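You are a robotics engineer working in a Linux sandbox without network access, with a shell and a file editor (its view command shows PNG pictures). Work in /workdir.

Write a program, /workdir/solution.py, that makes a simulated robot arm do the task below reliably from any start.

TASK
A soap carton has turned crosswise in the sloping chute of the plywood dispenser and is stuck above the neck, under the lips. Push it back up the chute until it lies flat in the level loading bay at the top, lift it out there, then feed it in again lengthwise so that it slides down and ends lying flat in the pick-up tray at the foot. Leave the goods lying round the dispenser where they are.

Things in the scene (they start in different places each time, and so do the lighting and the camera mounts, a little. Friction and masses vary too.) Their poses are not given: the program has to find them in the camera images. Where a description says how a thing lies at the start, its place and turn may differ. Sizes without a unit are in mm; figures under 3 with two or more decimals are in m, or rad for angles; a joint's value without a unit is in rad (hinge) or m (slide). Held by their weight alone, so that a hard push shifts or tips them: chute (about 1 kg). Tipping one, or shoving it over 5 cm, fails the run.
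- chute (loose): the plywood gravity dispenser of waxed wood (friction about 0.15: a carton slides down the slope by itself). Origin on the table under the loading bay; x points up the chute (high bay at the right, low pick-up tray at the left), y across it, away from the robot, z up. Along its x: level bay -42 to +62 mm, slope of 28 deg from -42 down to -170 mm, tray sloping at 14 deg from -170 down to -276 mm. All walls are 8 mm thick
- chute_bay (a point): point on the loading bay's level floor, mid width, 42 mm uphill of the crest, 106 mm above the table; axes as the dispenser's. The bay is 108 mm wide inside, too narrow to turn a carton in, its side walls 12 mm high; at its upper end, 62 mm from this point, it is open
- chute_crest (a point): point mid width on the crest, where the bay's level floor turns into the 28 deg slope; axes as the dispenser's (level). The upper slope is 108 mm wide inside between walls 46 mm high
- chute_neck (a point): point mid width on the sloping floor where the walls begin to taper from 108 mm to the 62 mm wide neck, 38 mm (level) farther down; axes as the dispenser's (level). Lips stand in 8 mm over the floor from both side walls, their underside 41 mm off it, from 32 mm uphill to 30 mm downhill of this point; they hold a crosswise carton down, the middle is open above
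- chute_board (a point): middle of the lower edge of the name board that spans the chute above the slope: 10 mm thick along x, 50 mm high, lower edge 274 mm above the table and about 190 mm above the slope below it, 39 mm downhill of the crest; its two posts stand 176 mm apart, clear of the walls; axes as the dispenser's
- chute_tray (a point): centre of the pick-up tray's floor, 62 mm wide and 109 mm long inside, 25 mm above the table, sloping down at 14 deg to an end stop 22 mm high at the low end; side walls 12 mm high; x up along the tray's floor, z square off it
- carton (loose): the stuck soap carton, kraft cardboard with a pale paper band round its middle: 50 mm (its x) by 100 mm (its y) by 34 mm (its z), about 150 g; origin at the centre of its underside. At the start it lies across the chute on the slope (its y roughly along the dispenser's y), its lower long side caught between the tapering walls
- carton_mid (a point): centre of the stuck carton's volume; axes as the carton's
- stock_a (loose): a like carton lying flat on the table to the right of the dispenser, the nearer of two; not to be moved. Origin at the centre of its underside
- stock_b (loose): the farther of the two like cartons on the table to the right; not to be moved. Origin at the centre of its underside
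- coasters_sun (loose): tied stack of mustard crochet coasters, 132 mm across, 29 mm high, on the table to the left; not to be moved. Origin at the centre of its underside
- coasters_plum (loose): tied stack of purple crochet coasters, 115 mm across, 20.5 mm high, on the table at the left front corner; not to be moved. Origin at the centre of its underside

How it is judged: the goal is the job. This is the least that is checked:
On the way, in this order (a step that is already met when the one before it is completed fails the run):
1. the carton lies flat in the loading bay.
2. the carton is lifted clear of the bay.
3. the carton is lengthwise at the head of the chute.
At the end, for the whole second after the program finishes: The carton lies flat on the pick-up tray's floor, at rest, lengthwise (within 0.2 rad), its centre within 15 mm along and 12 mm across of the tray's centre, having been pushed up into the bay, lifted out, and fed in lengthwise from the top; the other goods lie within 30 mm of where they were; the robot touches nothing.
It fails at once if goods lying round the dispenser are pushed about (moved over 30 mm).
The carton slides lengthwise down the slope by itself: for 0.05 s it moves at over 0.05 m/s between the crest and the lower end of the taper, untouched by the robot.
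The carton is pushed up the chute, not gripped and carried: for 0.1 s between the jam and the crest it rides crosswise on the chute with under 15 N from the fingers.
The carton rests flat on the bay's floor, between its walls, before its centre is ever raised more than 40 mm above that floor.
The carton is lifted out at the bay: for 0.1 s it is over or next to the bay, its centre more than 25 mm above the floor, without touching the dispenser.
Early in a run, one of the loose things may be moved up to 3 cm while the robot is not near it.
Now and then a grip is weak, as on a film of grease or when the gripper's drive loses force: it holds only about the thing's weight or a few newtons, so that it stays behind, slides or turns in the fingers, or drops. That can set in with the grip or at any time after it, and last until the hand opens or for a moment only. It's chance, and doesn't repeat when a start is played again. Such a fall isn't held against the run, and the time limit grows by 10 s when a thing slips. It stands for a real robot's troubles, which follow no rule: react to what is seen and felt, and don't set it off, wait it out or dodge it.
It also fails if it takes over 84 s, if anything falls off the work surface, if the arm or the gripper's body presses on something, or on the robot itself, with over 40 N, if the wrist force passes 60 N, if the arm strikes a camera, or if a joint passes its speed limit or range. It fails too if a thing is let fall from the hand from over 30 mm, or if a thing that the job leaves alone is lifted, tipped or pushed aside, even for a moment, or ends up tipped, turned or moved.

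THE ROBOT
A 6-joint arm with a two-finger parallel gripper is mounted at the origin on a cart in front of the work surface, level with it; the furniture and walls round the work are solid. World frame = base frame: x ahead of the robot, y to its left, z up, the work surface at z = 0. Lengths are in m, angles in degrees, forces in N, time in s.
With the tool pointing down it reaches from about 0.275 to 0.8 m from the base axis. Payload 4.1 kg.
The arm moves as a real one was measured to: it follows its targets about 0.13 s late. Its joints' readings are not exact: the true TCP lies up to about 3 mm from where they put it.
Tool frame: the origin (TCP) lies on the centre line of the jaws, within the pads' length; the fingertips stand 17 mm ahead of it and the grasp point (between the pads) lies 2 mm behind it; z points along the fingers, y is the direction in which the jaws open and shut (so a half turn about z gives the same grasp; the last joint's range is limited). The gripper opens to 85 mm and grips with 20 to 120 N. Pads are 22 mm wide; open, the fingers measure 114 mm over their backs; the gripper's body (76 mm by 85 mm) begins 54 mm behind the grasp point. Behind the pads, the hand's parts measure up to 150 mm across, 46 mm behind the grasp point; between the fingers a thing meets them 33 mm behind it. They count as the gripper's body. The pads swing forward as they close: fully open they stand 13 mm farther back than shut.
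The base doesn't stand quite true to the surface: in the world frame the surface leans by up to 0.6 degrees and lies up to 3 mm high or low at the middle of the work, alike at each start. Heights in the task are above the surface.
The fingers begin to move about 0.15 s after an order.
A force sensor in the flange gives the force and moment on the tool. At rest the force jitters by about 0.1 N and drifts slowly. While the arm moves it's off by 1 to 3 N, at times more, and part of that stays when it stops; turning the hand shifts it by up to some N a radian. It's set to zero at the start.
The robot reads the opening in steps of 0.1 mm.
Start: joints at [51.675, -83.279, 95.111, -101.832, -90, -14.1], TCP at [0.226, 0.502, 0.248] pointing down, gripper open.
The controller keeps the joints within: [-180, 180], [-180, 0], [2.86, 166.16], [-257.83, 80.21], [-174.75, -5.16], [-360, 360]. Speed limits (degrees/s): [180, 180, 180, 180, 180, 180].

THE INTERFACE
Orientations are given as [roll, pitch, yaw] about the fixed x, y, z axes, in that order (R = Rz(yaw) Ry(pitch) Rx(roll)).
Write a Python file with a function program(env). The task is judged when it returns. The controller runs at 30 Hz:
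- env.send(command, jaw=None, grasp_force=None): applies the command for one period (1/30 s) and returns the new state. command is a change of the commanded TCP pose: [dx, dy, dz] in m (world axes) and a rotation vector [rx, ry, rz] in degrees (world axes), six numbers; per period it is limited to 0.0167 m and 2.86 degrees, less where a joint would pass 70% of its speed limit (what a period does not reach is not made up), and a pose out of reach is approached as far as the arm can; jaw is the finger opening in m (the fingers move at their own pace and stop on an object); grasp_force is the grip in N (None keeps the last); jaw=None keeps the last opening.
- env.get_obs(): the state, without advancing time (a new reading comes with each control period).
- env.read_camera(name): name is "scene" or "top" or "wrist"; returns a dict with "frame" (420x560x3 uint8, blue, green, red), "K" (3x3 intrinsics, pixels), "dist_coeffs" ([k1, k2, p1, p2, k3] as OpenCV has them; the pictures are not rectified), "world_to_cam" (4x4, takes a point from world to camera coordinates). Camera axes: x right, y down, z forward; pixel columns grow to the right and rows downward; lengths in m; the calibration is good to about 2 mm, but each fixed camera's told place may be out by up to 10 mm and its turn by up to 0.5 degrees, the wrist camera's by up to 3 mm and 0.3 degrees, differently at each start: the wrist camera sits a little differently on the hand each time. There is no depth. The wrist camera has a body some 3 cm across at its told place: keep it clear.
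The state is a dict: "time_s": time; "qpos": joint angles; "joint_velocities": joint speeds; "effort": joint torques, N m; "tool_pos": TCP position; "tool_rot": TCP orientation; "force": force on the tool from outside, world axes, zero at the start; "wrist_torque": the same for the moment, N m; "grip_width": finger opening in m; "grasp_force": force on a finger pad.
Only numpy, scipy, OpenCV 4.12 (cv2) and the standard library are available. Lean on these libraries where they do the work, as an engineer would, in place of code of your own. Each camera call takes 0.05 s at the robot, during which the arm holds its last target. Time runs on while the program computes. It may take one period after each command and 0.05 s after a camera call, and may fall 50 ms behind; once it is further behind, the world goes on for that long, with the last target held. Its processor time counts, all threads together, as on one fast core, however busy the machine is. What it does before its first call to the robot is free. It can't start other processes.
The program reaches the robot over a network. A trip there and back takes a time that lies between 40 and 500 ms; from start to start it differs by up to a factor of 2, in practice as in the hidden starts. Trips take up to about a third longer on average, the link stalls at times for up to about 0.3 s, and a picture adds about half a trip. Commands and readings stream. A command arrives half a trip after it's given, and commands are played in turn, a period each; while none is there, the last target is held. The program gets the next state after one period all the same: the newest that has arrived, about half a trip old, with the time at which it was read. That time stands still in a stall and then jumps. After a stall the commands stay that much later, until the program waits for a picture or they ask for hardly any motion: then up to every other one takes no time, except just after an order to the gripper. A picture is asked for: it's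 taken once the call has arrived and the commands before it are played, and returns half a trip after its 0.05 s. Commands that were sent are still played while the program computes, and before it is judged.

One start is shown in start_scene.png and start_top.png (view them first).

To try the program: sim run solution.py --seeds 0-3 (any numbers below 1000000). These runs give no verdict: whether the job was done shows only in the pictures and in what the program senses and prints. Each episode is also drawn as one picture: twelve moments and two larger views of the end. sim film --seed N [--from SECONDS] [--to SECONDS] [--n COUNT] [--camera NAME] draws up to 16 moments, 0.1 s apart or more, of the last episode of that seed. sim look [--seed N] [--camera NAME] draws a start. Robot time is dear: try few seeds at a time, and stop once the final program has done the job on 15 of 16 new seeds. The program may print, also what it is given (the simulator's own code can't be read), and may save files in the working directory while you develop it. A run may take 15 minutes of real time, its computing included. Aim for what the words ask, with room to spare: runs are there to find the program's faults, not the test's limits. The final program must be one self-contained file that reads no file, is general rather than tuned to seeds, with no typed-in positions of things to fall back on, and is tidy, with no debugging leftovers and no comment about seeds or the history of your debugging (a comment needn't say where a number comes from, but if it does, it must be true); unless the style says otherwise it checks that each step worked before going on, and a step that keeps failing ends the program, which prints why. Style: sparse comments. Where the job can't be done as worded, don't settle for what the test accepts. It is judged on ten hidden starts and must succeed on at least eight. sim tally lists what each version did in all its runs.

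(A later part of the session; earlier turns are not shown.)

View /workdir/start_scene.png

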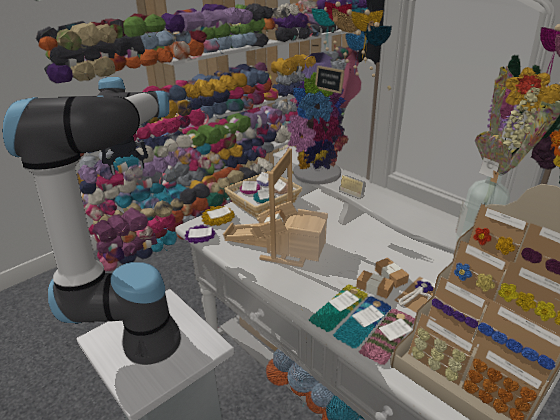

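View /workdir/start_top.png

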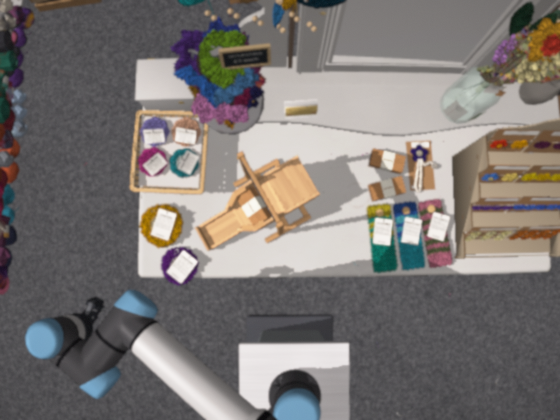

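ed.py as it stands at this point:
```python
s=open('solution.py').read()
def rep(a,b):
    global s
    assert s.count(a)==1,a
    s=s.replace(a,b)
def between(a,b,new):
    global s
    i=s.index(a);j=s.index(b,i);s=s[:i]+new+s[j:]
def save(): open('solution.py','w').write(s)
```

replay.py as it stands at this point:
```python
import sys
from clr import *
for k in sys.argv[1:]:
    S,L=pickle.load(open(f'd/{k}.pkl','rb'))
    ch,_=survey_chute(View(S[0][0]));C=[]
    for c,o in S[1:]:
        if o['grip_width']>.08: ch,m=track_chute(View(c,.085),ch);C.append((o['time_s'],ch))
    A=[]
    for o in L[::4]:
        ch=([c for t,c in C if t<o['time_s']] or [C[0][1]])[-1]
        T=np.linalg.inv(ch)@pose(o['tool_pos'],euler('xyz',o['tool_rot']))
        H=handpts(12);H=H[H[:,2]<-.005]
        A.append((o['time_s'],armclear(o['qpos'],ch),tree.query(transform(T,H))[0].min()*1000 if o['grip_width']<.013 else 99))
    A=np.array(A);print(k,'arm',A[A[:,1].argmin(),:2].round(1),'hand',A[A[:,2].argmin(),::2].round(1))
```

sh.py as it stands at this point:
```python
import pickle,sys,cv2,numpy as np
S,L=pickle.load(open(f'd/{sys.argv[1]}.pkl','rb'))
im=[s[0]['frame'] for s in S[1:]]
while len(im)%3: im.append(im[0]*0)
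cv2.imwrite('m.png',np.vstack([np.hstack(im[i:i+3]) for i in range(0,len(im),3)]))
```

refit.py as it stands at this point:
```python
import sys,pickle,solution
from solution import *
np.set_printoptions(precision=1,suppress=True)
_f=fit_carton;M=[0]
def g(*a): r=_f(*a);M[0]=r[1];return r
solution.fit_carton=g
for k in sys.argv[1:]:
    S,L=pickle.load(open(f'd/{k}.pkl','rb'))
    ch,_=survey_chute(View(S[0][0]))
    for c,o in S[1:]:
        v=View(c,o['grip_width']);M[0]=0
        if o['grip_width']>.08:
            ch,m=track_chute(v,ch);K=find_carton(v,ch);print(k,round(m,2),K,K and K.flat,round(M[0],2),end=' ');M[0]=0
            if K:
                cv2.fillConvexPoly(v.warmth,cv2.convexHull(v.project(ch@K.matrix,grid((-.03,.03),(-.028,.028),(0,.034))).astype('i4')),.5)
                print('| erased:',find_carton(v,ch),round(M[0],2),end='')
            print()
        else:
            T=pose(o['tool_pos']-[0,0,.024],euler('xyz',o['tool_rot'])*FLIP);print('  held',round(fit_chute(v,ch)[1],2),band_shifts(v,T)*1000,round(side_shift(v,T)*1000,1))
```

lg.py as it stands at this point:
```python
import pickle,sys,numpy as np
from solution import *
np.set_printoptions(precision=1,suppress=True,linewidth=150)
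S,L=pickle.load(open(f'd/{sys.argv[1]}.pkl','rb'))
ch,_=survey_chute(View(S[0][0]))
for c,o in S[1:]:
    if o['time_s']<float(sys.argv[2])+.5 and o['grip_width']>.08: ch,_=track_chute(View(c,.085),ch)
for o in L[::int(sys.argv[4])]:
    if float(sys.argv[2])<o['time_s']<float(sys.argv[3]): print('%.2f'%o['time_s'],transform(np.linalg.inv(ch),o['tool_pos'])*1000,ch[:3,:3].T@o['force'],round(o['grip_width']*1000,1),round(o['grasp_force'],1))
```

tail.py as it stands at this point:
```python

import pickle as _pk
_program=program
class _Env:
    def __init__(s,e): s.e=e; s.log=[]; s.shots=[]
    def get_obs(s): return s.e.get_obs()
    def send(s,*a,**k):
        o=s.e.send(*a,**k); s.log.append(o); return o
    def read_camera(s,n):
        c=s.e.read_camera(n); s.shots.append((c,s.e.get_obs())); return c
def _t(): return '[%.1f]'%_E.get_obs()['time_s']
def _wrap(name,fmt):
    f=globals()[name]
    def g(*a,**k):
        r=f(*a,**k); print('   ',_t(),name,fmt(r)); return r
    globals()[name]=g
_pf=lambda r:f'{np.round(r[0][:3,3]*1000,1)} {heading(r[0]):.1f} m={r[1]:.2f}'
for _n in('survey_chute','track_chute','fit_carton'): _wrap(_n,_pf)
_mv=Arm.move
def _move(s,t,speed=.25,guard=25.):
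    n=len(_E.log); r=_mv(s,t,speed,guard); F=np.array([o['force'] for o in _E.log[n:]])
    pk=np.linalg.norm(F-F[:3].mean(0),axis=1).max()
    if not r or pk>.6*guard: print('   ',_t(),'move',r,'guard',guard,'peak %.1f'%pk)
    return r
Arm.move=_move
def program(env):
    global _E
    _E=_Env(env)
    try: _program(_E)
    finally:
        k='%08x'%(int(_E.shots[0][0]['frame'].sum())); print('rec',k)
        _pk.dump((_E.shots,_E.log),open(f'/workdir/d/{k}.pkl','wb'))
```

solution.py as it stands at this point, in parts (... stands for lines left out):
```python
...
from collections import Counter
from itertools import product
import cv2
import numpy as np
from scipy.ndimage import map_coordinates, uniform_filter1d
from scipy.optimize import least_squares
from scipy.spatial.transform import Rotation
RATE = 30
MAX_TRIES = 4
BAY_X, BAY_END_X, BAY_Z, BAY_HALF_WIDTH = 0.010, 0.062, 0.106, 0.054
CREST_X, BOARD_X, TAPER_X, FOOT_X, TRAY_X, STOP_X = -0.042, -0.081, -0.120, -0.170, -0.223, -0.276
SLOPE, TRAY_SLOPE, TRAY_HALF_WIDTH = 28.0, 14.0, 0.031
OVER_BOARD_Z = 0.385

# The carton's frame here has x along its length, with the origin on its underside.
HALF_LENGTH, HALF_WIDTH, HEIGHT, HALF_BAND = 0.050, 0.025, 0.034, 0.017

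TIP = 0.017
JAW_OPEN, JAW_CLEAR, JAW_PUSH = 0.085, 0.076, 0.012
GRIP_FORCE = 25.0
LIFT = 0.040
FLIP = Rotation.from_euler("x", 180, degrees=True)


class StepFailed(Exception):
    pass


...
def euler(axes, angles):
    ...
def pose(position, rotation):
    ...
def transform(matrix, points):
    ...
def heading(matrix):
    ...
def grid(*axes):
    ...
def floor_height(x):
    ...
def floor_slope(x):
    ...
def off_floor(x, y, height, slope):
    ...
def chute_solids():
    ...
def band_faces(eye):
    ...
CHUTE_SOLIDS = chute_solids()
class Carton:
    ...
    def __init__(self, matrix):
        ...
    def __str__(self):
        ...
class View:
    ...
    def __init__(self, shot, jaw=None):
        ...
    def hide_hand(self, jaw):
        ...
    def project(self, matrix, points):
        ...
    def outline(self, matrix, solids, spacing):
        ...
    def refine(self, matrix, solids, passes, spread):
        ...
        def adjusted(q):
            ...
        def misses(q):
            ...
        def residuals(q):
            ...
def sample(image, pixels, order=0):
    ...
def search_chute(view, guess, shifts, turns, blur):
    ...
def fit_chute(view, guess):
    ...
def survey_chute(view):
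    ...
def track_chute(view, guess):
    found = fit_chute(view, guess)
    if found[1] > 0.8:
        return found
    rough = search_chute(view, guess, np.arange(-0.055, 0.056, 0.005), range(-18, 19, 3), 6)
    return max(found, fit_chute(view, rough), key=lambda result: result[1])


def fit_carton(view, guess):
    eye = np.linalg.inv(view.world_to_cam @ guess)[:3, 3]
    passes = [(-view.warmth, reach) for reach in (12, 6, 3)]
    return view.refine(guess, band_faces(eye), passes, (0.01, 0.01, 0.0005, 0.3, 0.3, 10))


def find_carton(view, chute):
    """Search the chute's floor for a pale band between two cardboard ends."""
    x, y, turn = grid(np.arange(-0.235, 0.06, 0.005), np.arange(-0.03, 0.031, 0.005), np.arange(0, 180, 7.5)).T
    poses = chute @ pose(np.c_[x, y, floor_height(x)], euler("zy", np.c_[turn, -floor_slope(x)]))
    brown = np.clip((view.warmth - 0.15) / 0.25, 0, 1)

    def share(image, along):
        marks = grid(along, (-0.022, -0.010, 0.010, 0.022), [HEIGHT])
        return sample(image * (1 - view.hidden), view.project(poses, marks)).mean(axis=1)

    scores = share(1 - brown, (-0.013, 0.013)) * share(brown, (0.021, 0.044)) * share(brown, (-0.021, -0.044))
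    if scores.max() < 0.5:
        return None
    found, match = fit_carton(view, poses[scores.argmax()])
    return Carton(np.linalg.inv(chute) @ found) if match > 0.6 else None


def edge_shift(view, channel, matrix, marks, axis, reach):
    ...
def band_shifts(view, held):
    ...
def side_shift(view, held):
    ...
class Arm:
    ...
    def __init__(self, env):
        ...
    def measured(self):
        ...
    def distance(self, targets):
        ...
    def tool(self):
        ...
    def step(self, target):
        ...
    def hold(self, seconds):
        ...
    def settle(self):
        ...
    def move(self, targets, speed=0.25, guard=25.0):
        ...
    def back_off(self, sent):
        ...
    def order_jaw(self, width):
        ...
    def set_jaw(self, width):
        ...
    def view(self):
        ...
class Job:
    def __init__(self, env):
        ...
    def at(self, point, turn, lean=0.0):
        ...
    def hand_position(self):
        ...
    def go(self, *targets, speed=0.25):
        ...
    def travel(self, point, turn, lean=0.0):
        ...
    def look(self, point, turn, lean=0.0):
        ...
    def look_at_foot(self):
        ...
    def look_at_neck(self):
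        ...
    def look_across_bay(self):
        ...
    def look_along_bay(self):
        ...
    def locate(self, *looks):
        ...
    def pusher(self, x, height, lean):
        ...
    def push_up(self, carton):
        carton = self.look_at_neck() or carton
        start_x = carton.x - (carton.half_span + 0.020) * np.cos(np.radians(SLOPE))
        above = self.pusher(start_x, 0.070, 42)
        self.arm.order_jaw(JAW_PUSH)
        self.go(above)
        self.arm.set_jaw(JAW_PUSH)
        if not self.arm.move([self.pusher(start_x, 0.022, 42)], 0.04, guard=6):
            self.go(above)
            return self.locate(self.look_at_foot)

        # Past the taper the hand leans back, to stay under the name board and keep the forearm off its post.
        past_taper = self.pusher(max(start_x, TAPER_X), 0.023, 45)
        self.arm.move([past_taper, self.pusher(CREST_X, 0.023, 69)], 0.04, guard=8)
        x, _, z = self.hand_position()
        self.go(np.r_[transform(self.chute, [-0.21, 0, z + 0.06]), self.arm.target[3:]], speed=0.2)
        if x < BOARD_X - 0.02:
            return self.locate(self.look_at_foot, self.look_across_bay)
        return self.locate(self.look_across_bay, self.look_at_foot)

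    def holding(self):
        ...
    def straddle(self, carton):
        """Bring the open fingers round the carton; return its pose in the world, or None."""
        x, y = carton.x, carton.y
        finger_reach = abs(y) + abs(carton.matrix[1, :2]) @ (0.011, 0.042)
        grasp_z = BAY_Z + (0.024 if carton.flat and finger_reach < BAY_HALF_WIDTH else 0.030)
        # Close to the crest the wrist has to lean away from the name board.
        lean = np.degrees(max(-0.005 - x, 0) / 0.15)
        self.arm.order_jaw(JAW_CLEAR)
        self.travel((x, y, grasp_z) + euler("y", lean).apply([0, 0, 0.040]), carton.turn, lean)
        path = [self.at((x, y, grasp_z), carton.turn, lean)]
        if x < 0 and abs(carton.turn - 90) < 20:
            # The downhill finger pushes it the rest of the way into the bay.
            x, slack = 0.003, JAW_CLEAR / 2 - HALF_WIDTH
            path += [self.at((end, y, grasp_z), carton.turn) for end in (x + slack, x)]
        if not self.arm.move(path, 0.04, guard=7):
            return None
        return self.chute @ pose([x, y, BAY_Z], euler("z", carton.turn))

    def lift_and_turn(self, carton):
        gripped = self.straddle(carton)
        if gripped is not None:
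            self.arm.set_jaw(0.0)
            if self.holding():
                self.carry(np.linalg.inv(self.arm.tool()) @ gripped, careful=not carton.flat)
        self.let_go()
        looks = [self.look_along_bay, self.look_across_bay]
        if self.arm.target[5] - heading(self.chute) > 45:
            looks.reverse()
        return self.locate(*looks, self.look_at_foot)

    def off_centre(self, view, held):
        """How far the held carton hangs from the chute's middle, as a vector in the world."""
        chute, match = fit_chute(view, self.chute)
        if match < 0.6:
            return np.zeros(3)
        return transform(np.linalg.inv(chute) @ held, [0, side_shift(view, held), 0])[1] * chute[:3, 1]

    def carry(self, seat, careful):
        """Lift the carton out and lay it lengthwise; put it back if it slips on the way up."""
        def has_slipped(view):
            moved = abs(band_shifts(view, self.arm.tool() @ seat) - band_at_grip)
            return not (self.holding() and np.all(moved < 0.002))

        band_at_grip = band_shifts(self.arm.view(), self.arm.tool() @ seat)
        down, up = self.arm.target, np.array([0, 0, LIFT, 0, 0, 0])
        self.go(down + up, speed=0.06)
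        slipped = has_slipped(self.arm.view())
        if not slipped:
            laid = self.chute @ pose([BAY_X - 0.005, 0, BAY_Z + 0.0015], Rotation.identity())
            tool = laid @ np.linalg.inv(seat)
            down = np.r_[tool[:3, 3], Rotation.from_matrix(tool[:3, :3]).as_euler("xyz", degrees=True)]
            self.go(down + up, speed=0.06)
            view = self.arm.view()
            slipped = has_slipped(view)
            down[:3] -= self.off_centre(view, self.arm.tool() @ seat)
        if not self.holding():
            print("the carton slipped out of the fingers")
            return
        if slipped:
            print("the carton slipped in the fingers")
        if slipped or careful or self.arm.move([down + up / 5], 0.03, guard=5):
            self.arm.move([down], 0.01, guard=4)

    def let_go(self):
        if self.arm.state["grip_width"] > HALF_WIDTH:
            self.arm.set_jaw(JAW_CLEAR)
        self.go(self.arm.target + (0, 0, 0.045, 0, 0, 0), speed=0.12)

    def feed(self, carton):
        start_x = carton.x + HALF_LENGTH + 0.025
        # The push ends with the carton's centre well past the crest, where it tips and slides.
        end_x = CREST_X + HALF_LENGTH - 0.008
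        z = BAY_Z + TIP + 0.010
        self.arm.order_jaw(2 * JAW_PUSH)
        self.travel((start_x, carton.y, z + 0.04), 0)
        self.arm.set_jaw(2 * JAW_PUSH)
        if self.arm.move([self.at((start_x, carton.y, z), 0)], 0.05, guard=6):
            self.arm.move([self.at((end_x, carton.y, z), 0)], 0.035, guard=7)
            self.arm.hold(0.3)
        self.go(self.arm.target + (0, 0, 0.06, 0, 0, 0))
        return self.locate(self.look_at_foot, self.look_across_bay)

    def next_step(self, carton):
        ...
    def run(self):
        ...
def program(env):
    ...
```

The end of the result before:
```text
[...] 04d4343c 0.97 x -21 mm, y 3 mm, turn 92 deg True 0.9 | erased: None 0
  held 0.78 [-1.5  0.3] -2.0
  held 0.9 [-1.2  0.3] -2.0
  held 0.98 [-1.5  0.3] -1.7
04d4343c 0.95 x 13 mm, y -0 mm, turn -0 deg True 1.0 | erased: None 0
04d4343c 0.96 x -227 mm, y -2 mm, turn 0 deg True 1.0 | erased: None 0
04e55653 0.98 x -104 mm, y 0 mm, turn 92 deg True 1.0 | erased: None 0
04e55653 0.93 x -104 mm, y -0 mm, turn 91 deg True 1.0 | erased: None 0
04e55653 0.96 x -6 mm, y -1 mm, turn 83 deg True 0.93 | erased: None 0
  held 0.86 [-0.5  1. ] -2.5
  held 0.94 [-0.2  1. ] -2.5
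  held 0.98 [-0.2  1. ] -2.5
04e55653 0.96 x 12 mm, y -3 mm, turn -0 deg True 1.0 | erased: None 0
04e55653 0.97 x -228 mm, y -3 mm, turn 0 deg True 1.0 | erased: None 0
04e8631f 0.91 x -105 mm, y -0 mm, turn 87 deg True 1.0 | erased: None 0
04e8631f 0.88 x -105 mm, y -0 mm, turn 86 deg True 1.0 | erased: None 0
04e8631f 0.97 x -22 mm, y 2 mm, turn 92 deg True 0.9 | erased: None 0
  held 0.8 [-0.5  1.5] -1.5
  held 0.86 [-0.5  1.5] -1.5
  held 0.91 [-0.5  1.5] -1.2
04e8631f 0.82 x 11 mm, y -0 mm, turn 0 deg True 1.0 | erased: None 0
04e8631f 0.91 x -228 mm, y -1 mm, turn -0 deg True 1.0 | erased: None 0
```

```bash
cd /workdir; python3 - <<'E'
from ed import *
between('    def off_centre(self','        if not self.holding():\n            print','''    def carry(self, seat, careful):
        """Lift the carton out and lay it lengthwise; put it back if it slips on the way up."""
        bands, sides = [], []

        def watch_grip():
            view, held = self.arm.view(), self.arm.tool() @ seat
            bands.append(band_shifts(view, held))
            sides.append(side_shift(view, held))
            return view, not (self.holding() and np.all(abs(bands[-1] - bands[0]) < 0.002))

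        watch_grip()
        down, up = self.arm.target, np.array([0, 0, LIFT, 0, 0, 0])
        self.go(down + up, speed=0.06)
        view, slipped = watch_grip()
        if not slipped:
            laid = self.chute @ pose([BAY_X - 0.005, 0, BAY_Z + 0.0015], Rotation.identity())
            tool = laid @ np.linalg.inv(seat)
            down = np.r_[tool[:3, 3], Rotation.from_matrix(tool[:3, :3]).as_euler("xyz", degrees=True)]
            self.go(down + up, speed=0.06)
            view, slipped = watch_grip()
            # Seeing carton and chute in one picture cancels the error of the camera's mount.
            chute, match = fit_chute(view, self.chute)
            if match > 0.6:
                off_centre = transform(np.linalg.inv(chute) @ laid, [0, np.median(sides), 0])[1]
                down[:3] -= off_centre * chute[:3, 1]
''')
rep('0.023, 69)], 0.04, guard=8)','0.023, 69)], 0.04, guard=10)')
rep('self.arm.move(path, 0.04, guard=7)','self.arm.move(path, 0.04, guard=8)')
save()
E
sed -i "s/,'fit_carton')/)/; s/^import pickle as _pk/import pickle as _pk; np.set_printoptions(suppress=True)/" tail.py; sed -i "s/^_mv=Arm.move/_wrap('band_shifts',lambda r:(r*1000).round(1))\n_mv=Arm.move/" tail.py
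cat solution.py tail.py > dev.py; sim run dev.py --seeds 6-13 | tee out.txt;  python3 replay.py $(awk '/ rec /{print $2}' out.txt)
```

```text
seed 6: ran (45.97 s, 1.18 s of it while the program computed)
  peaks (forces smoothed over 0.04 s; joint_speed as a share of its limit): {'wrist_N': 4.18, 'joint_speed': 0.5}
  printed:
        [0.9] survey_chute [539.9 -53.3   0.3] -64.7 m=0.97
        [3.7] track_chute [543.  -48.5   1.4] -64.5 m=0.94
    push_up: carton at x -104 mm, y 0 mm, turn 88 deg
        [5.3] track_chute [542.8 -48.6   1.2] -64.6 m=0.86
        [17.5] track_chute [538.7 -50.2  -0. ] -64.5 m=0.96
    lift_and_turn: carton at x -23 mm, y 2 mm, turn 91 deg
        [22.8] band_shifts [-1.   0.5]
        [24.4] band_shifts [-1.   0.5]
        [26.7] band_shifts [-1.   0.5]
        [32.4] track_chute [535.5 -44.9   0.9] -64.3 m=0.92
    feed: carton at x 11 mm, y -0 mm, turn -0 deg
        [44.5] track_chute [542.9 -47.9   1.2] -64.5 m=0.93
    done: the carton lies in the tray at x -227 mm, y -1 mm, turn 0 deg
    rec 0456147a
seed 7: ran (43.16 s, 1.15 s of it while the program computed)
  peaks (forces smoothed over 0.04 s; joint_speed as a share of its limit): {'wrist_N': 3.76, 'joint_speed': 0.4}
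  printed:
        [0.8] survey_chute [589.1 -11.9  -0.9] -71.9 m=0.93
        [3.4] track_chute [587.4 -12.7   0.5] -71.6 m=0.91
    push_up: carton at x -105 mm, y -0 mm, turn 92 deg
        [4.8] track_chute [586.9 -12.7   0.4] -71.6 m=0.88
        [16.7] track_chute [582.6 -11.8  -1.6] -71.6 m=0.95
    lift_and_turn: carton at x -22 mm, y -1 mm, turn 92 deg
        [21.4] band_shifts [-1.  1.]
        [22.9] band_shifts [-0.7  1.3]
        [25.1] band_shifts [-0.5  1. ]
        [30.3] track_chute [581.5  -6.5  -0.7] -71.2 m=0.89
    feed: carton at x 11 mm, y -0 mm, turn -0 deg
        [41.7] track_chute [586.8 -10.8   0.9] -71.8 m=0.92
    done: the carton lies in the tray at x -228 mm, y -4 mm, turn -2 deg
    rec 04374043
seed 8: ran (44.57 s, 1.16 s of it while the program computed)
  peaks (forces smoothed over 0.04 s; joint_speed as a share of its limit): {'wrist_N': 4.0, 'joint_speed': 0.52}
  printed:
        [0.9] survey_chute [539.5 -31.2   0.6] -59.6 m=0.97
        [3.7] track_chute [543.2 -26.6   0. ] -59.1 m=0.92
    push_up: carton at x -105 mm, y 0 mm, turn 89 deg
        [5.2] track_chute [543.2 -26.7   0.4] -59.0 m=0.88
        [17.1] track_chute [539.2 -26.4  -2.1] -59.1 m=0.95
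    lift_and_turn: carton at x -22 mm, y 1 mm, turn 91 deg
        [22.1] band_shifts [-1.5  0.3]
        [23.6] band_shifts [-1.2  0.3]
        [25.8] band_shifts [-1.2  0.3]
        [31.4] track_chute [537.1 -21.2  -1.3] -58.6 m=0.94
    feed: carton at x 10 mm, y -0 mm, turn -1 deg
        [43.1] track_chute [541.7 -24.   -0.3] -59.1 m=0.92
    done: the carton lies in the tray at x -228 mm, y -2 mm, turn -0 deg
    rec 04f3bf45
seed 9: ran (43.85 s, 1.08 s of it while the program computed)
  peaks (forces smoothed over 0.04 s; joint_speed as a share of its limit): {'wrist_N': 4.11, 'joint_speed': 0.45}
  printed:
        [0.7] survey_chute [598.9 -11.   -0.6] -59.7 m=0.96
        [3.4] track_chute [591.8 -11.8  -0.4] -59.1 m=0.93
    push_up: carton at x -104 mm, y -0 mm, turn 93 deg
        [4.9] track_chute [591.5 -12.4  -0. ] -59.1 m=0.82
        [16.6] track_chute [588.5 -15.7  -1.4] -59.2 m=0.99
    lift_and_turn: carton at x -24 mm, y -1 mm, turn 91 deg
        [21.6] band_shifts [-1.5  0.5]
        [23.0] band_shifts [-1.2  0.5]
        [25.2] band_shifts [-1.2  0.5]
        [30.7] track_chute [583.4 -11.7  -0.2] -59.1 m=0.87
    feed: carton at x 11 mm, y -1 mm, turn -0 deg
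        [42.4] track_chute [591.3 -10.8   0.4] -59.1 m=0.95
    done: the carton lies in the tray at x -227 mm, y -1 mm, turn 0 deg
    rec 04cc0cfb
seed 10: ran (44.65 s, 1.09 s of it while the program computed)
  peaks (forces smoothed over 0.04 s; joint_speed as a share of its limit): {'wrist_N': 4.34, 'joint_speed': 0.46}
  printed:
        [0.8] survey_chute [544.1 -64.7  -0.5] -74.2 m=0.98
        [3.7] track_chute [546.3 -70.9  -1.2] -73.5 m=0.98
    push_up: carton at x -105 mm, y -0 mm, turn 96 deg
        [5.2] track_chute [546.4 -71.4  -0.6] -73.5 m=0.91
        [17.2] track_chute [542.1 -67.4  -3. ] -73.5 m=0.96
    lift_and_turn: carton at x -20 mm, y -2 mm, turn 91 deg
        [22.1] band_shifts [-1.   0.8]
        [23.6] band_shifts [-1.   0.8]
        [25.9] band_shifts [-1.   0.8]
        [31.4] track_chute [544.2 -61.8  -2.8] -73.1 m=0.94
    feed: carton at x 10 mm, y -0 mm, turn -0 deg
        [43.2] track_chute [546.2 -70.1  -1.4] -73.6 m=0.96
    done: the carton lies in the tray at x -227 mm, y -2 mm, turn -1 deg
    rec 051ca166
seed 11: ran (43.13 s, 1.01 s of it while the program computed)
  peaks (forces smoothed over 0.04 s; joint_speed as a share of its limit): {'wrist_N': 4.13, 'joint_speed': 0.45}
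  printed:
        [0.7] survey_chute [540.1 -95.1  -0.1] -76.5 m=0.97
        [3.5] track_chute [557.2 -96.2   0. ] -76.4 m=0.97
    push_up: carton at x -105 mm, y 0 mm, turn 84 deg
        [4.9] track_chute [557.1 -96.4   0.6] -76.3 m=0.89
        [16.5] track_chute [549.3 -96.6  -3. ] -76.4 m=0.99
    lift_and_turn: carton at x -20 mm, y 3 mm, turn 92 deg
        [21.3] band_shifts [-2.5 -0.2]
        [22.7] band_shifts [-2.2 -0.2]
        [24.9] band_shifts [-2.  -0.2]
        [30.1] track_chute [547.5 -87.4  -1.7] -75.8 m=0.92
    feed: carton at x 14 mm, y -1 mm, turn -1 deg
        [41.7] track_chute [556.7 -93.1   0. ] -76.5 m=0.97
    done: the carton lies in the tray at x -228 mm, y -4 mm, turn -1 deg
    rec 04a31a4c
seed 12: ran (44.83 s, 1.05 s of it while the program computed)
  peaks (forces smoothed over 0.04 s; joint_speed as a share of its limit): {'wrist_N': 4.5, 'joint_speed': 0.5}
  printed:
        [0.7] survey_chute [519.6 -77.7  -0.5] -73.7 m=0.97
        [3.6] track_chute [521.7 -84.1   1.5] -72.9 m=0.92
    push_up: carton at x -105 mm, y 0 mm, turn 87 deg
        [5.1] track_chute [521.5 -84.2   1.2] -73.1 m=0.83
        [17.1] track_chute [520.2 -84.1   0.1] -72.9 m=0.96
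    lift_and_turn: carton at x -23 mm, y 1 mm, turn 91 deg
        [22.2] band_shifts [-1.2  0.5]
        [23.7] band_shifts [-1.2  0.8]
        [26.0] band_shifts [-1.   0.8]
        [31.6] track_chute [518.2 -80.5   0.8] -72.7 m=0.87
    feed: carton at x 9 mm, y -0 mm, turn -0 deg
        [43.4] track_chute [521.7 -83.5   1.8] -72.9 m=0.90
    done: the carton lies in the tray at x -228 mm, y -0 mm, turn 0 deg
    rec 04cf04b8
seed 13: ran (46.26 s, 1.08 s of it while the program computed)
  peaks (forces smoothed over 0.04 s; joint_speed as a share of its limit): {'wrist_N': 3.91, 'joint_speed': 0.6}
  printed:
        [0.8] survey_chute [620.1 -85.    0.8] -54.9 m=0.99
        [3.9] track_chute [615.5 -86.4   0.6] -54.3 m=0.98
    push_up: carton at x -104 mm, y 0 mm, turn 85 deg
        [5.5] track_chute [615.3 -86.6   1.5] -54.2 m=0.91
        [17.6] track_chute [612.8 -91.1  -0.5] -54.3 m=0.99
    lift_and_turn: carton at x -24 mm, y 2 mm, turn 92 deg
        [23.0] band_shifts [-1.7  0.5]
        [24.7] band_shifts [-1.5  0.5]
        [27.1] band_shifts [-1.5  0.5]
        [32.8] track_chute [606.4 -87.3   2.3] -54.5 m=0.85
    feed: carton at x 13 mm, y -1 mm, turn 0 deg
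        [44.8] track_chute [614.7 -84.9   1.5] -54.2 m=0.96
    done: the carton lies in the tray at x -227 mm, y 2 mm, turn 1 deg
    rec 04e4e0a0
seed 6 drawn, picture: /workdir/pics/film_17_6.png
seed 7 drawn, picture: /workdir/pics/film_17_7.png
seed 8 drawn, picture: /workdir/pics/film_17_8.png
seed 9 drawn, picture: /workdir/pics/film_17_9.png
seed 10 drawn, picture: /workdir/pics/film_17_10.png
seed 11 drawn, picture: /workdir/pics/film_17_11.png
seed 12 drawn, picture: /workdir/pics/film_17_12.png
seed 13 drawn, picture: /workdir/pics/film_17_13.png
8 run
0456147a arm [21.5 20.3] hand [11.9  6.8]
04374043 arm [20.8 21.6] hand [11.1  6.8]
04f3bf45 arm [21.4 20.9] hand [11.6  6.8]
04cc0cfb arm [20.3 20.4] hand [11.2  6.8]
051ca166 arm [21.4 20.5] hand [11.7  6.8]
04a31a4c arm [20.7 20.6] hand [11.3  6.7]
04cf04b8 arm [21.4 20.3] hand [11.7  6.8]
04e4e0a0 arm [22.1 22. ] hand [12.2  6.8]
```

```bash
cd /workdir; sim film --seed 13 --from 36.5 --to 39.5 --n 12 --camera wrist; cp pics/$(ls -t pics | head -1) m.png
cat > inj.py <<'E'
LIFT=0.027
_send=_Env.send; _st=dict(y0=None,n=None)
def _s(s,*a,**k):
    o=s.e.get_obs()
    if o['grasp_force']>15 and _st['y0'] is None: _st.update(y0=o['tool_rot'][2],z0=o['tool_pos'][2])
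    if _st['y0'] is not None and _st['n'] is None and o['tool_pos'][2]>_st['z0']+.003 and _st['y0']-o['tool_rot'][2]>ANG:
        _st['n']=0; k['jaw']=.053; print('INJECT',_t())
    elif _st['n'] is not None:
        _st['n']+=1
        if _st['n']==DUR: k['jaw']=0.
    return _send(s,*a,**k)
_Env.send=_s
E
i=0; for c in "4 6 14" "35 6 15" "-1 4 16"; do set -- $c; (cat solution.py tail.py inj.py; echo "ANG=$1;DUR=$2") > dev_inj.py; sim run dev_inj.py --seeds $3; done | tee out.txt
```

View /workdir/m.png

```text
picture: /workdir/pics/part_2_13.png
seed 14: ran (51.43 s, 1.21 s of it while the program computed)
  peaks (forces smoothed over 0.04 s; joint_speed as a share of its limit): {'wrist_N': 18.87, 'joint_speed': 0.44}
  printed:
        [0.8] survey_chute [569.6 -36.2   0.6] -57.3 m=0.98
        [3.5] track_chute [574.5 -45.9   0.4] -57.4 m=0.96
    push_up: carton at x -104 mm, y 0 mm, turn 92 deg
        [4.9] track_chute [574.5 -45.8   0.6] -57.3 m=0.90
        [16.4] track_chute [570.  -47.2  -1.1] -57.3 m=0.95
    lift_and_turn: carton at x -21 mm, y -1 mm, turn 92 deg
        [21.2] band_shifts [-1.  1.]
        [22.4] band_shifts [-0.7  1.3]
    INJECT [22.9]
        [24.6] band_shifts [14.   9.3]
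    the carton slipped in the fingers
        [26.0] move False guard 4 peak 21.6
        [28.4] track_chute [566.8 -41.7  -0.7] -56.9 m=0.96
    lift_and_turn: carton at x 10 mm, y -1 mm, turn 9 deg
        [31.8] band_shifts [-1.   0.5]
        [33.0] band_shifts [-0.7  0.5]
        [33.9] band_shifts [-1.   0.5]
        [38.6] track_chute [566.9 -41.7  -0.6] -56.9 m=0.92
    feed: carton at x 5 mm, y -0 mm, turn -1 deg
        [50.0] track_chute [574.2 -44.8   0.9] -57.2 m=0.95
    done: the carton lies in the tray at x -227 mm, y -2 mm, turn -0 deg
    rec 050c6590
seed 14 drawn, picture: /workdir/pics/film_18_14.png
1 run
seed 15: ran (51.24 s, 1.17 s of it while the program computed)
  peaks (forces smoothed over 0.04 s; joint_speed as a share of its limit): {'wrist_N': 4.25, 'joint_speed': 0.37}
  printed:
        [0.8] survey_chute [550.6   5.8  -0.5] -76.3 m=1.00
        [3.3] track_chute [550.5  -1.5   0.5] -76.0 m=0.91
    push_up: carton at x -104 mm, y -0 mm, turn 90 deg
        [4.8] track_chute [550.5  -1.    1.1] -76.0 m=0.82
        [16.6] track_chute [549.3   2.7  -0.6] -76.0 m=0.94
    lift_and_turn: carton at x -23 mm, y 0 mm, turn 91 deg
        [21.5] band_shifts [-1.  1.]
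        [22.7] band_shifts [-0.7  1.3]
    INJECT [23.8]
        [24.9] band_shifts [nan  8.]
    the carton slipped out of the fingers
        [26.9] track_chute [551.2   5.6  -0.5] -75.7 m=0.88
    lift_and_turn: carton at x 9 mm, y -4 mm, turn 37 deg
        [30.9] band_shifts [-2.5 -0.7]
        [32.1] band_shifts [-2.2 -0.7]
        [33.5] band_shifts [-2.5 -0.7]
        [38.4] track_chute [551.4   5.5  -0.1] -75.7 m=0.81
    feed: carton at x 4 mm, y -0 mm, turn -1 deg
        [49.8] track_chute [550.6  -0.7   1.4] -76.0 m=0.91
    done: the carton lies in the tray at x -227 mm, y -1 mm, turn -0 deg
    rec 0503471f
seed 15 drawn, picture: /workdir/pics/film_19_15.png
1 run
seed 16: ran (53.39 s, 1.16 s of it while the program computed)
  peaks (forces smoothed over 0.04 s; joint_speed as a share of its limit): {'wrist_N': 8.77, 'joint_speed': 0.47}
  printed:
        [0.8] survey_chute [528.8 -35.5  -0.4] -69.5 m=0.94
        [3.5] track_chute [537.8 -28.    0.9] -69.1 m=0.94
    push_up: carton at x -105 mm, y -0 mm, turn 96 deg
        [5.0] track_chute [537.5 -27.8   1.4] -69.0 m=0.87
        [16.9] track_chute [532.2 -27.4  -1. ] -69.0 m=0.91
    lift_and_turn: carton at x -22 mm, y -3 mm, turn 91 deg
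        [21.8] band_shifts [-1.2  0.5]
    INJECT [22.4]
        [23.1] band_shifts [14.  12.8]
    the carton slipped out of the fingers
        [26.0] track_chute [532.4 -27.4  -0.9] -69.1 m=0.92
    lift_and_turn: carton at x -24 mm, y -2 mm, turn 90 deg
        [31.0] band_shifts [-1.5  0.5]
        [32.3] band_shifts [-1.2  0.8]
        [34.6] band_shifts [-1.2  0.8]
        [39.8] track_chute [531.2 -20.5  -0.4] -68.7 m=0.95
    feed: carton at x 12 mm, y -0 mm, turn -1 deg
        [51.9] track_chute [537.  -25.6   1. ] -69.1 m=0.94
    done: the carton lies in the tray at x -228 mm, y -2 mm, turn 0 deg
    rec 04db777d
seed 16 drawn, picture: /workdir/pics/film_20_16.png
1 run
```

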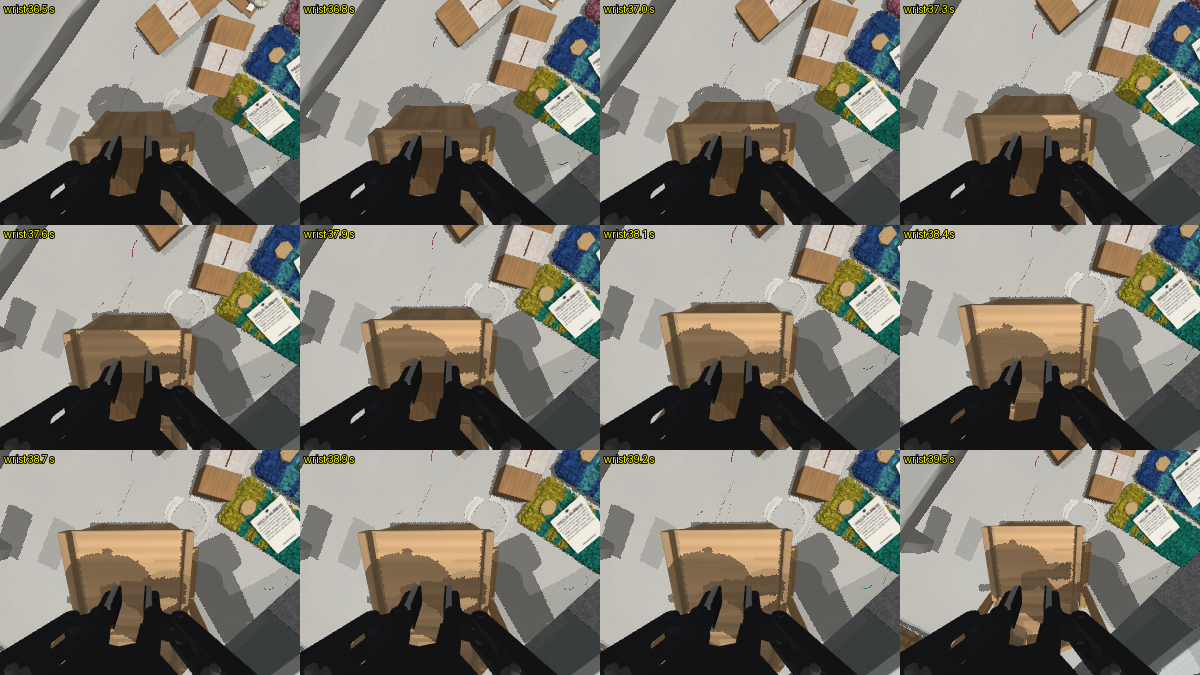

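```bash
cd /workdir; (cat solution.py tail.py; sed 's/^LIFT.*//; s/\.053/.06/' inj.py; echo "ANG=1;DUR=12") > dev_inj.py; sim run dev_inj.py --seeds 17 | tee out.txt; python3 sh.py $(awk '/ rec /{print $2}' out.txt)
(cat solution.py tail.py; cat <<'E'
_c=Job.carry; _n=[]
def _carry(s,seat,careful):
    if _n: return _c(s,seat,careful)
    _n.append(1); print('INJECT shove back'); s.arm.set_jaw(JAW_CLEAR); s.go(s.at((.003,0,.18),90)); s.arm.set_jaw(.0)
    s.go(s.at((.06,0,.18),90,25),s.at((.06,0,.137),90,25),speed=.1); s.go(s.at((-.016,0,.137),90,25),speed=.05)
Job.carry=_carry
E
) > dev_inj.py; sim run dev_inj.py --seeds 18
```

View /workdir/m.png

```text
seed 17: ran (34.54 s, 1.23 s of it while the program computed)
  peaks (forces smoothed over 0.04 s; joint_speed as a share of its limit): {'wrist_N': 4.0, 'joint_speed': 0.39}
  printed:
        [0.8] survey_chute [595.9 -46.9  -1. ] -58.9 m=0.92
        [3.6] track_chute [607.9 -50.    1.3] -58.5 m=0.94
    push_up: carton at x -105 mm, y -0 mm, turn 96 deg
        [5.0] track_chute [607.7 -50.2   0.8] -58.4 m=0.89
        [16.8] track_chute [607.7 -51.6  -0.3] -58.5 m=0.93
    lift_and_turn: carton at x -25 mm, y -3 mm, turn 91 deg
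        [21.7] band_shifts [-1.7  0.5]
        [23.1] band_shifts [-1.5  0.5]
    INJECT [23.5]
        [25.3] band_shifts [  nan -10.5]
    the carton slipped out of the fingers
        [27.3] track_chute [603.9 -50.2   1. ] -58.0 m=0.95
        [29.7] track_chute [607.8 -51.6  -0.3] -58.5 m=0.94
        [33.1] track_chute [607.9 -50.1   1.2] -58.4 m=0.92
    stopped: the carton is not to be seen in the dispenser
    rec 044142aa
seed 17 drawn, picture: /workdir/pics/film_21_17.png
1 run
seed 18: ran (84.48 s, 1.54 s of it while the program computed)
  peaks (forces smoothed over 0.04 s; joint_speed as a share of its limit): {'wrist_N': 25.47, 'joint_speed': 0.4}
  printed:
        [0.9] survey_chute [543.2 -12.5  -1.9] -75.6 m=0.97
        [3.7] track_chute [542.5 -22.5  -0.1] -75.4 m=0.95
    push_up: carton at x -103 mm, y -0 mm, turn 91 deg
        [5.2] track_chute [542.8 -21.6   2.1] -75.2 m=0.89
        [16.8] track_chute [537.6 -22.1  -0.6] -75.2 m=0.99
    lift_and_turn: carton at x -22 mm, y -1 mm, turn 91 deg
    INJECT shove back
        [29.5] track_chute [537.7 -21.5  -0.5] -75.2 m=0.99
    push_up: carton at x -104 mm, y -0 mm, turn 88 deg
        [33.5] track_chute [542.7 -21.4   1.9] -75.2 m=0.88
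        [45.2] track_chute [537.4 -21.6  -0.7] -75.2 m=0.99
    lift_and_turn: carton at x -22 mm, y 2 mm, turn 91 deg
        [50.1] band_shifts [-2.   0.3]
        [51.5] band_shifts [0.8 1.8]
    the carton slipped in the fingers
        [56.1] move False guard 4 peak 28.6
        [58.7] track_chute [538.1 -21.7  -0.5] -75.1 m=0.99
    lift_and_turn: carton at x 5 mm, y 2 mm, turn 93 deg
        [62.3] band_shifts [-2.   0.3]
        [63.7] band_shifts [-1.7  0.3]
        [66.0] band_shifts [-1.5  0.3]
        [71.4] track_chute [536.6 -14.9   0.2] -74.7 m=0.95
    feed: carton at x 11 mm, y 0 mm, turn -1 deg
        [83.0] track_chute [542.8 -21.    0.9] -75.2 m=0.91
    done: the carton lies in the tray at x -227 mm, y -1 mm, turn -0 deg
    rec 04998a1b
seed 18 drawn, picture: /workdir/pics/film_22_18.png
1 run
```

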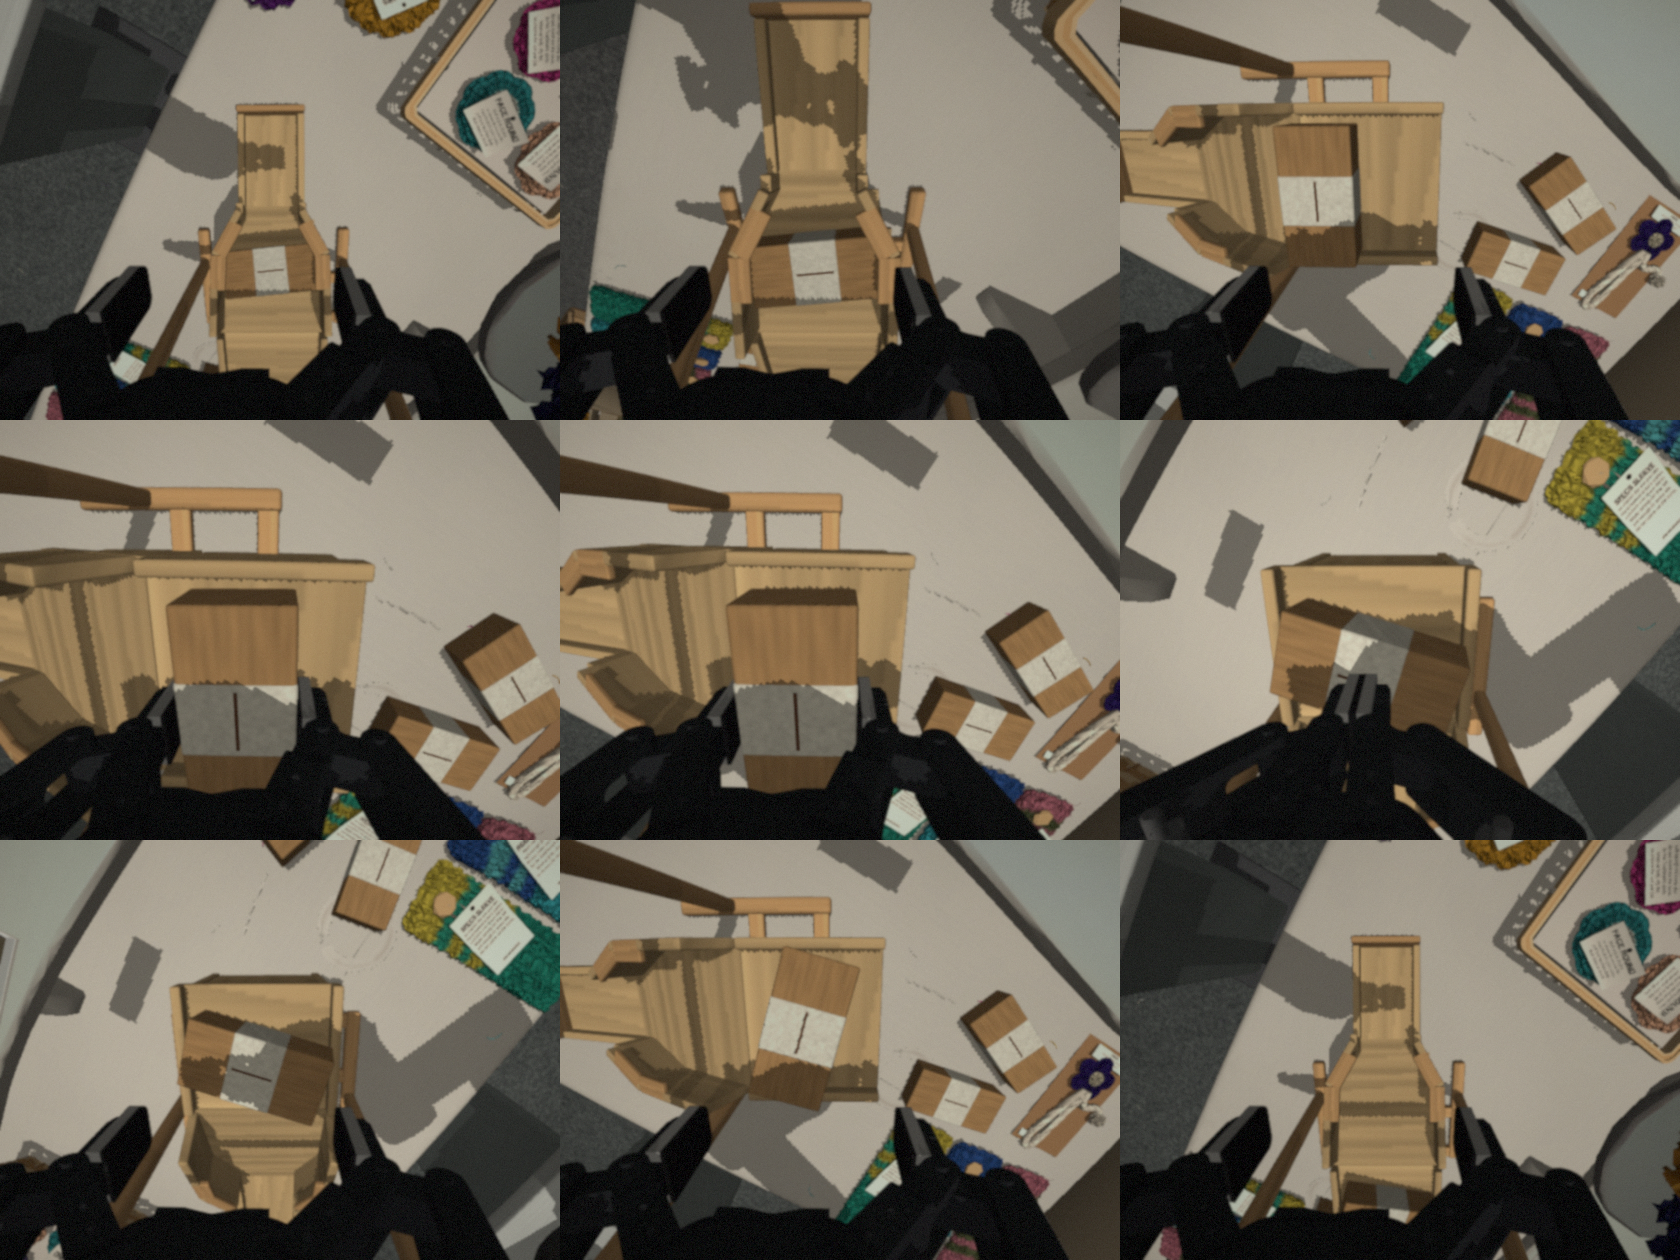

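```bash
cd /workdir; python3 - <<'E'
from ed import *
between('def fit_carton','def find_carton','''def fit_carton(view, guess):
    """Fit the band of a carton lying on the floor or, failing that, perched on a wall."""
    faces = band_faces(np.linalg.inv(view.world_to_cam @ guess)[:3, 3])
    passes = [(-view.warmth, reach) for reach in (12, 6, 3)]
    lying = view.refine(guess, faces, passes, (0.01, 0.01, 0.0005, 0.3, 0.3, 10))
    return lying if lying[1] > 0.8 else view.refine(lying[0], faces, passes, (0.01, 0.01, 0.01, 2, 2, 10))


''')
rep('(0.021, 0.044)','(0.024, 0.036)');rep('(-0.021, -0.044)','(-0.024, -0.036)')
rep('GRIP_FORCE = 25.0','GRIP_FORCE = 20.0')
between('    def carry(self','    def let_go','''    def carry(self, seat, perched):
        """Lift the carton out and lay it lengthwise; put it back if it slips on the way up."""
        bands, sides = [], []

        def watch_grip():
            view, held = self.arm.view(), self.arm.tool() @ seat
            bands.append(band_shifts(view, held))
            sides.append(side_shift(view, held))
            return view, np.nan_to_num(abs(bands[-1] - bands[0]), nan=LIFT).max()

        watch_grip()
        down = self.arm.target
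        self.go(down + LIFT * UP, speed=0.06)
        view, slip = watch_grip()
        if self.holding() and slip < MAX_SLIP:
            laid = self.chute @ pose([BAY_X - 0.005, 0, BAY_Z + 0.0015], Rotation.identity())
            tool = laid @ np.linalg.inv(seat)
            down = np.r_[tool[:3, 3], Rotation.from_matrix(tool[:3, :3]).as_euler("xyz", degrees=True)]
            self.go(down + LIFT * UP, speed=0.06)
            view, slip = watch_grip()
            # Seeing carton and chute in one picture cancels the error of the camera's mount.
            chute, match = fit_chute(view, self.chute)
            if match > 0.6:
                off_centre = transform(np.linalg.inv(chute) @ laid, [0, np.median(sides), 0])[1]
                down[:3] -= off_centre * chute[:3, 1]
        if not self.holding():
            print("the carton slipped out of the fingers")
            return
        if slip >= MAX_SLIP:
            print("the carton slipped in the fingers")
        # It may hang lower after a slip, or higher if picked off a wall: feel for the floor.
        if self.arm.move([down + min(0.004 + 3 * slip, LIFT) * UP], 0.022, guard=5):
            self.arm.move([down - (0.013 if perched else 0) * UP], 0.006, guard=3.5)

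''')
rep('careful=not carton.flat','perched=not carton.flat')
rep('LIFT = 0.040\n','LIFT, MAX_SLIP = 0.040, 0.002\nUP = np.array([0, 0, 1, 0, 0, 0])\n')
rep('(0, 0, 0.045, 0, 0, 0)','0.045 * UP');rep('(0, 0, 0.06, 0, 0, 0)','0.06 * UP')
save()
E
python3 refit.py $(ls d | grep ^0 | cut -d. -f1) | grep -v held > r.txt; wc -l r.txt; grep -v "True \(1.0\|0.9[0-9]*\) | erased: None 0$" r.txt; grep 044142aa r.txt
(cat solution.py tail.py; sed 's/^LIFT.*//; s/\.053/.06/' inj.py; echo "ANG=1;DUR=12") > dev_inj.py; sim run dev_inj.py --seeds 17;  sed -i 's/^ANG=1;/ANG=10;/' dev_inj.py; sim run dev_inj.py --seeds 19
```

```text
110 r.txt
044142aa 0.93 x -25 mm, y -3 mm, turn 91 deg True 0.87 | erased: None 0
044142aa 0.93 None None 0 
04998a1b 0.99 x 5 mm, y 2 mm, turn 93 deg True 0.88 | erased: None 0
04c15377 0.97 x 5 mm, y 2 mm, turn 90 deg True 0.99 | erased: None 0.48
04d06389 0.99 x -22 mm, y 2 mm, turn 92 deg True 0.89 | erased: None 0
04d06389 0.99 None None 0 
044142aa 0.94 x -105 mm, y -0 mm, turn 95 deg True 1.0 | erased: None 0
044142aa 0.89 x -105 mm, y -0 mm, turn 94 deg True 0.98 | erased: None 0
044142aa 0.93 x -25 mm, y -3 mm, turn 91 deg True 0.87 | erased: None 0
044142aa 0.93 x 9 mm, y -1 mm, turn 73 deg True 1.0 | erased: None 0
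044142aa 0.94 x 8 mm, y 0 mm, turn 74 deg True 1.0 | erased: None 0
044142aa 0.93 None None 0 
seed 17: stopped at 31.66 s: the force at the wrist passed 60 N (31.66 s, 0.97 s of it while the program computed)
  peaks (forces smoothed over 0.04 s; joint_speed as a share of its limit): {'wrist_N': 62.52, 'joint_speed': 0.39}
  printed:
        [0.7] survey_chute [595.9 -46.9  -1. ] -58.9 m=0.92
        [3.5] track_chute [607.8 -50.1   1.3] -58.5 m=0.95
    push_up: carton at x -105 mm, y -0 mm, turn 96 deg
        [4.9] track_chute [607.7 -50.1   0.9] -58.4 m=0.90
        [16.8] track_chute [607.7 -51.6  -0.3] -58.5 m=0.93
    lift_and_turn: carton at x -25 mm, y -3 mm, turn 91 deg
        [21.7] band_shifts [-2.   0.3]
        [23.1] band_shifts [0.3 1.8]
    the carton slipped in the fingers
        [27.1] move False guard 3.5 peak 15.7
    INJECT [29.4]
        [29.8] track_chute [607.7 -51.6  -0.2] -58.5 m=0.94
    lift_and_turn: carton at x 4 mm, y -2 mm, turn 92 deg
    rec 044142aa
seed 17 drawn, picture: /workdir/pics/film_23_17.png
1 run
seed 19: ran (53.48 s, 1.19 s of it while the program computed)
  peaks (forces smoothed over 0.04 s; joint_speed as a share of its limit): {'wrist_N': 3.54, 'joint_speed': 0.37}
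  printed:
        [0.8] survey_chute [579.4   6.2  -1.3] -75.8 m=1.00
        [3.4] track_chute [571.5  -6.1  -1.5] -75.9 m=0.96
    push_up: carton at x -104 mm, y 0 mm, turn 90 deg
        [4.8] track_chute [571.9  -6.9  -0.5] -75.8 m=0.85
        [16.4] track_chute [570.   -4.8  -2.3] -75.8 m=0.99
    lift_and_turn: carton at x -22 mm, y -0 mm, turn 91 deg
        [21.2] band_shifts [-2.2 -0.2]
        [22.6] band_shifts [-2.  -0.2]
    INJECT [23.3]
        [24.9] band_shifts [nan 3.8]
    the carton slipped out of the fingers
        [26.9] track_chute [570.   -0.6  -2. ] -75.3 m=0.89
    lift_and_turn: carton at x 18 mm, y -7 mm, turn 55 deg
        [31.0] band_shifts [-8.  -1.7]
        [32.4] band_shifts [-7.7 -1.5]
        [34.0] band_shifts [-7.7 -1.7]
        [38.2] move False guard 3.5 peak 4.5
        [40.6] track_chute [570.   -0.7  -1.6] -75.3 m=0.89
    feed: carton at x 4 mm, y -1 mm, turn -0 deg
        [52.0] track_chute [571.3  -4.9  -0.6] -76.0 m=0.99
    done: the carton lies in the tray at x -227 mm, y -4 mm, turn -2 deg
    rec 049eb106
seed 19 drawn, picture: /workdir/pics/film_24_19.png
1 run
```

```bash
cd /workdir; python3 lg.py 044142aa 20.8 24 3; echo; python3 lg.py 04998a1b 49.6 52 3
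```

```text
20.84 [  3.1  -2.7 130. ] [0.3 1.1 0.6] 76.1 0.0
20.94 [  3.   -2.7 130. ] [0.4 1.7 0.8] 76.1 0.0
21.04 [  3.   -2.7 130. ] [-0.1  1.7  0.5] 64.4 0.0
21.14 [  3.   -2.7 130. ] [-0.9 -1.2 14.5] 49.7 13.2
21.24 [  3.1  -2.6 130.2] [0.4 1.5 2.4] 49.6 21.7
21.34 [  3.1  -2.6 130.2] [0.6 1.3 2.5] 49.6 21.7
21.44 [  3.1  -2.6 130.2] [0.6 1.7 2. ] 49.6 21.7
21.73 [  3.1  -2.6 130.2] [0.6 1.8 2.5] 49.6 21.7
21.83 [  3.1  -2.6 130.2] [0.8 1.3 2.2] 49.6 21.7
21.93 [  3.1  -2.6 130.2] [0.9 1.3 2.2] 49.6 21.7
22.03 [  3.   -2.7 130.3] [ 0.9  1.3 -0.7] 49.6 21.1
22.13 [  2.9  -2.8 131.4] [-0.   1.3 -0.7] 49.9 9.2
22.23 [  2.9  -2.8 134.6] [ 0.2  0.9 -1.7] 49.4 26.2
22.33 [  3.   -2.7 139.6] [ 0.8  0.4 -1.1] 49.4 26.2
22.43 [  3.   -2.7 145.4] [ 0.7  1.6 -1. ] 49.4 26.2
22.53 [  3.   -2.7 151.4] [1.6 1.  0.7] 49.4 26.2
22.63 [  3.1  -2.7 157.4] [ 0.7  1.4 -1.6] 49.4 26.2
22.73 [  3.1  -2.6 163. ] [ 0.8  1.4 -0.5] 49.4 26.2
22.83 [  3.1  -2.6 167. ] [ 0.1  1.2 -0.9] 49.4 26.2
22.93 [  3.1  -2.6 169.2] [ 0.6  0.6 -1.2] 49.4 26.2
23.23 [  3.1  -2.6 169.9] [ 1.2  1.2 -0.9] 49.4 26.2
23.32 [  3.1  -2.6 169.9] [ 1.1  0.7 -1.1] 49.4 26.2
23.43 [  3.1  -2.6 169.9] [ 1.   1.1 -1.1] 49.4 26.2
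23.52 [  3.1  -2.6 169.6] [ 1.5  0.8 -0.7] 49.4 26.2
23.62 [  3.1  -2.6 168.6] [ 0.9  1.1 -0.9] 49.4 26.2
23.73 [  3.1  -2.6 167. ] [ 1.3  1.1 -1.6] 49.4 26.2
23.82 [  3.1  -2.6 164.9] [0.6 0.5 0.3] 49.4 26.2
23.93 [  3.1  -2.7 162.7] [ 0.   0.4 -0.1] 49.4 26.2

49.62 [  3.1   1.8 130.2] [0.4 1.6 2.5] 49.4 26.6
49.72 [  3.1   1.8 130.2] [-0.1  1.6  1.9] 49.4 26.6
49.81 [  3.    1.8 130.2] [0.6 1.9 2.3] 49.4 26.6
50.18 [  3.1   1.8 130.2] [0.2 1.8 2.3] 49.4 26.6
50.28 [  3.    1.8 130.2] [0.2 1.4 2.3] 49.4 26.6
50.38 [  3.1   1.8 130.2] [0.4 2.5 0.6] 49.4 26.3
50.48 [  3.    1.6 130.7] [ 0.9  2.2 -1. ] 49.9 7.9
50.58 [  3.    1.6 133.1] [ 0.7  2.1 -0.9] 49.3 32.2
50.68 [  3.    1.6 137.4] [-0.8  1.1 -1.2] 49.3 30.8
50.78 [  3.    1.7 143. ] [-0.8  1.5 -1.8] 49.3 30.8
50.88 [  3.    1.7 148.9] [-0.7  1.5 -1.2] 49.3 30.9
50.98 [  3.    1.7 154.9] [ 0.5  0.8 -1.3] 49.3 30.9
51.08 [  3.1   1.7 160.8] [-0.6  1.2 -1.4] 49.3 30.9
51.18 [  3.1   1.8 165.6] [-1.1  2.2 -0.5] 49.3 30.9
51.27 [  3.1   1.8 168.4] [ 0.   1.5 -1.3] 49.3 30.9
51.58 [  3.1   1.7 169.9] [-0.1  1.  -1.6] 49.3 30.9
51.68 [  3.1   1.7 169.9] [-0.1  1.1 -1.3] 49.3 30.9
51.78 [  3.1   1.7 169.9] [-0.1  1.1 -1.4] 49.3 30.9
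51.88 [  3.1   1.7 169.8] [ 0.   1.5 -1.2] 49.3 30.9
51.98 [  3.1   1.7 169.5] [ 0.3  1.5 -1.1] 49.3 30.9
```

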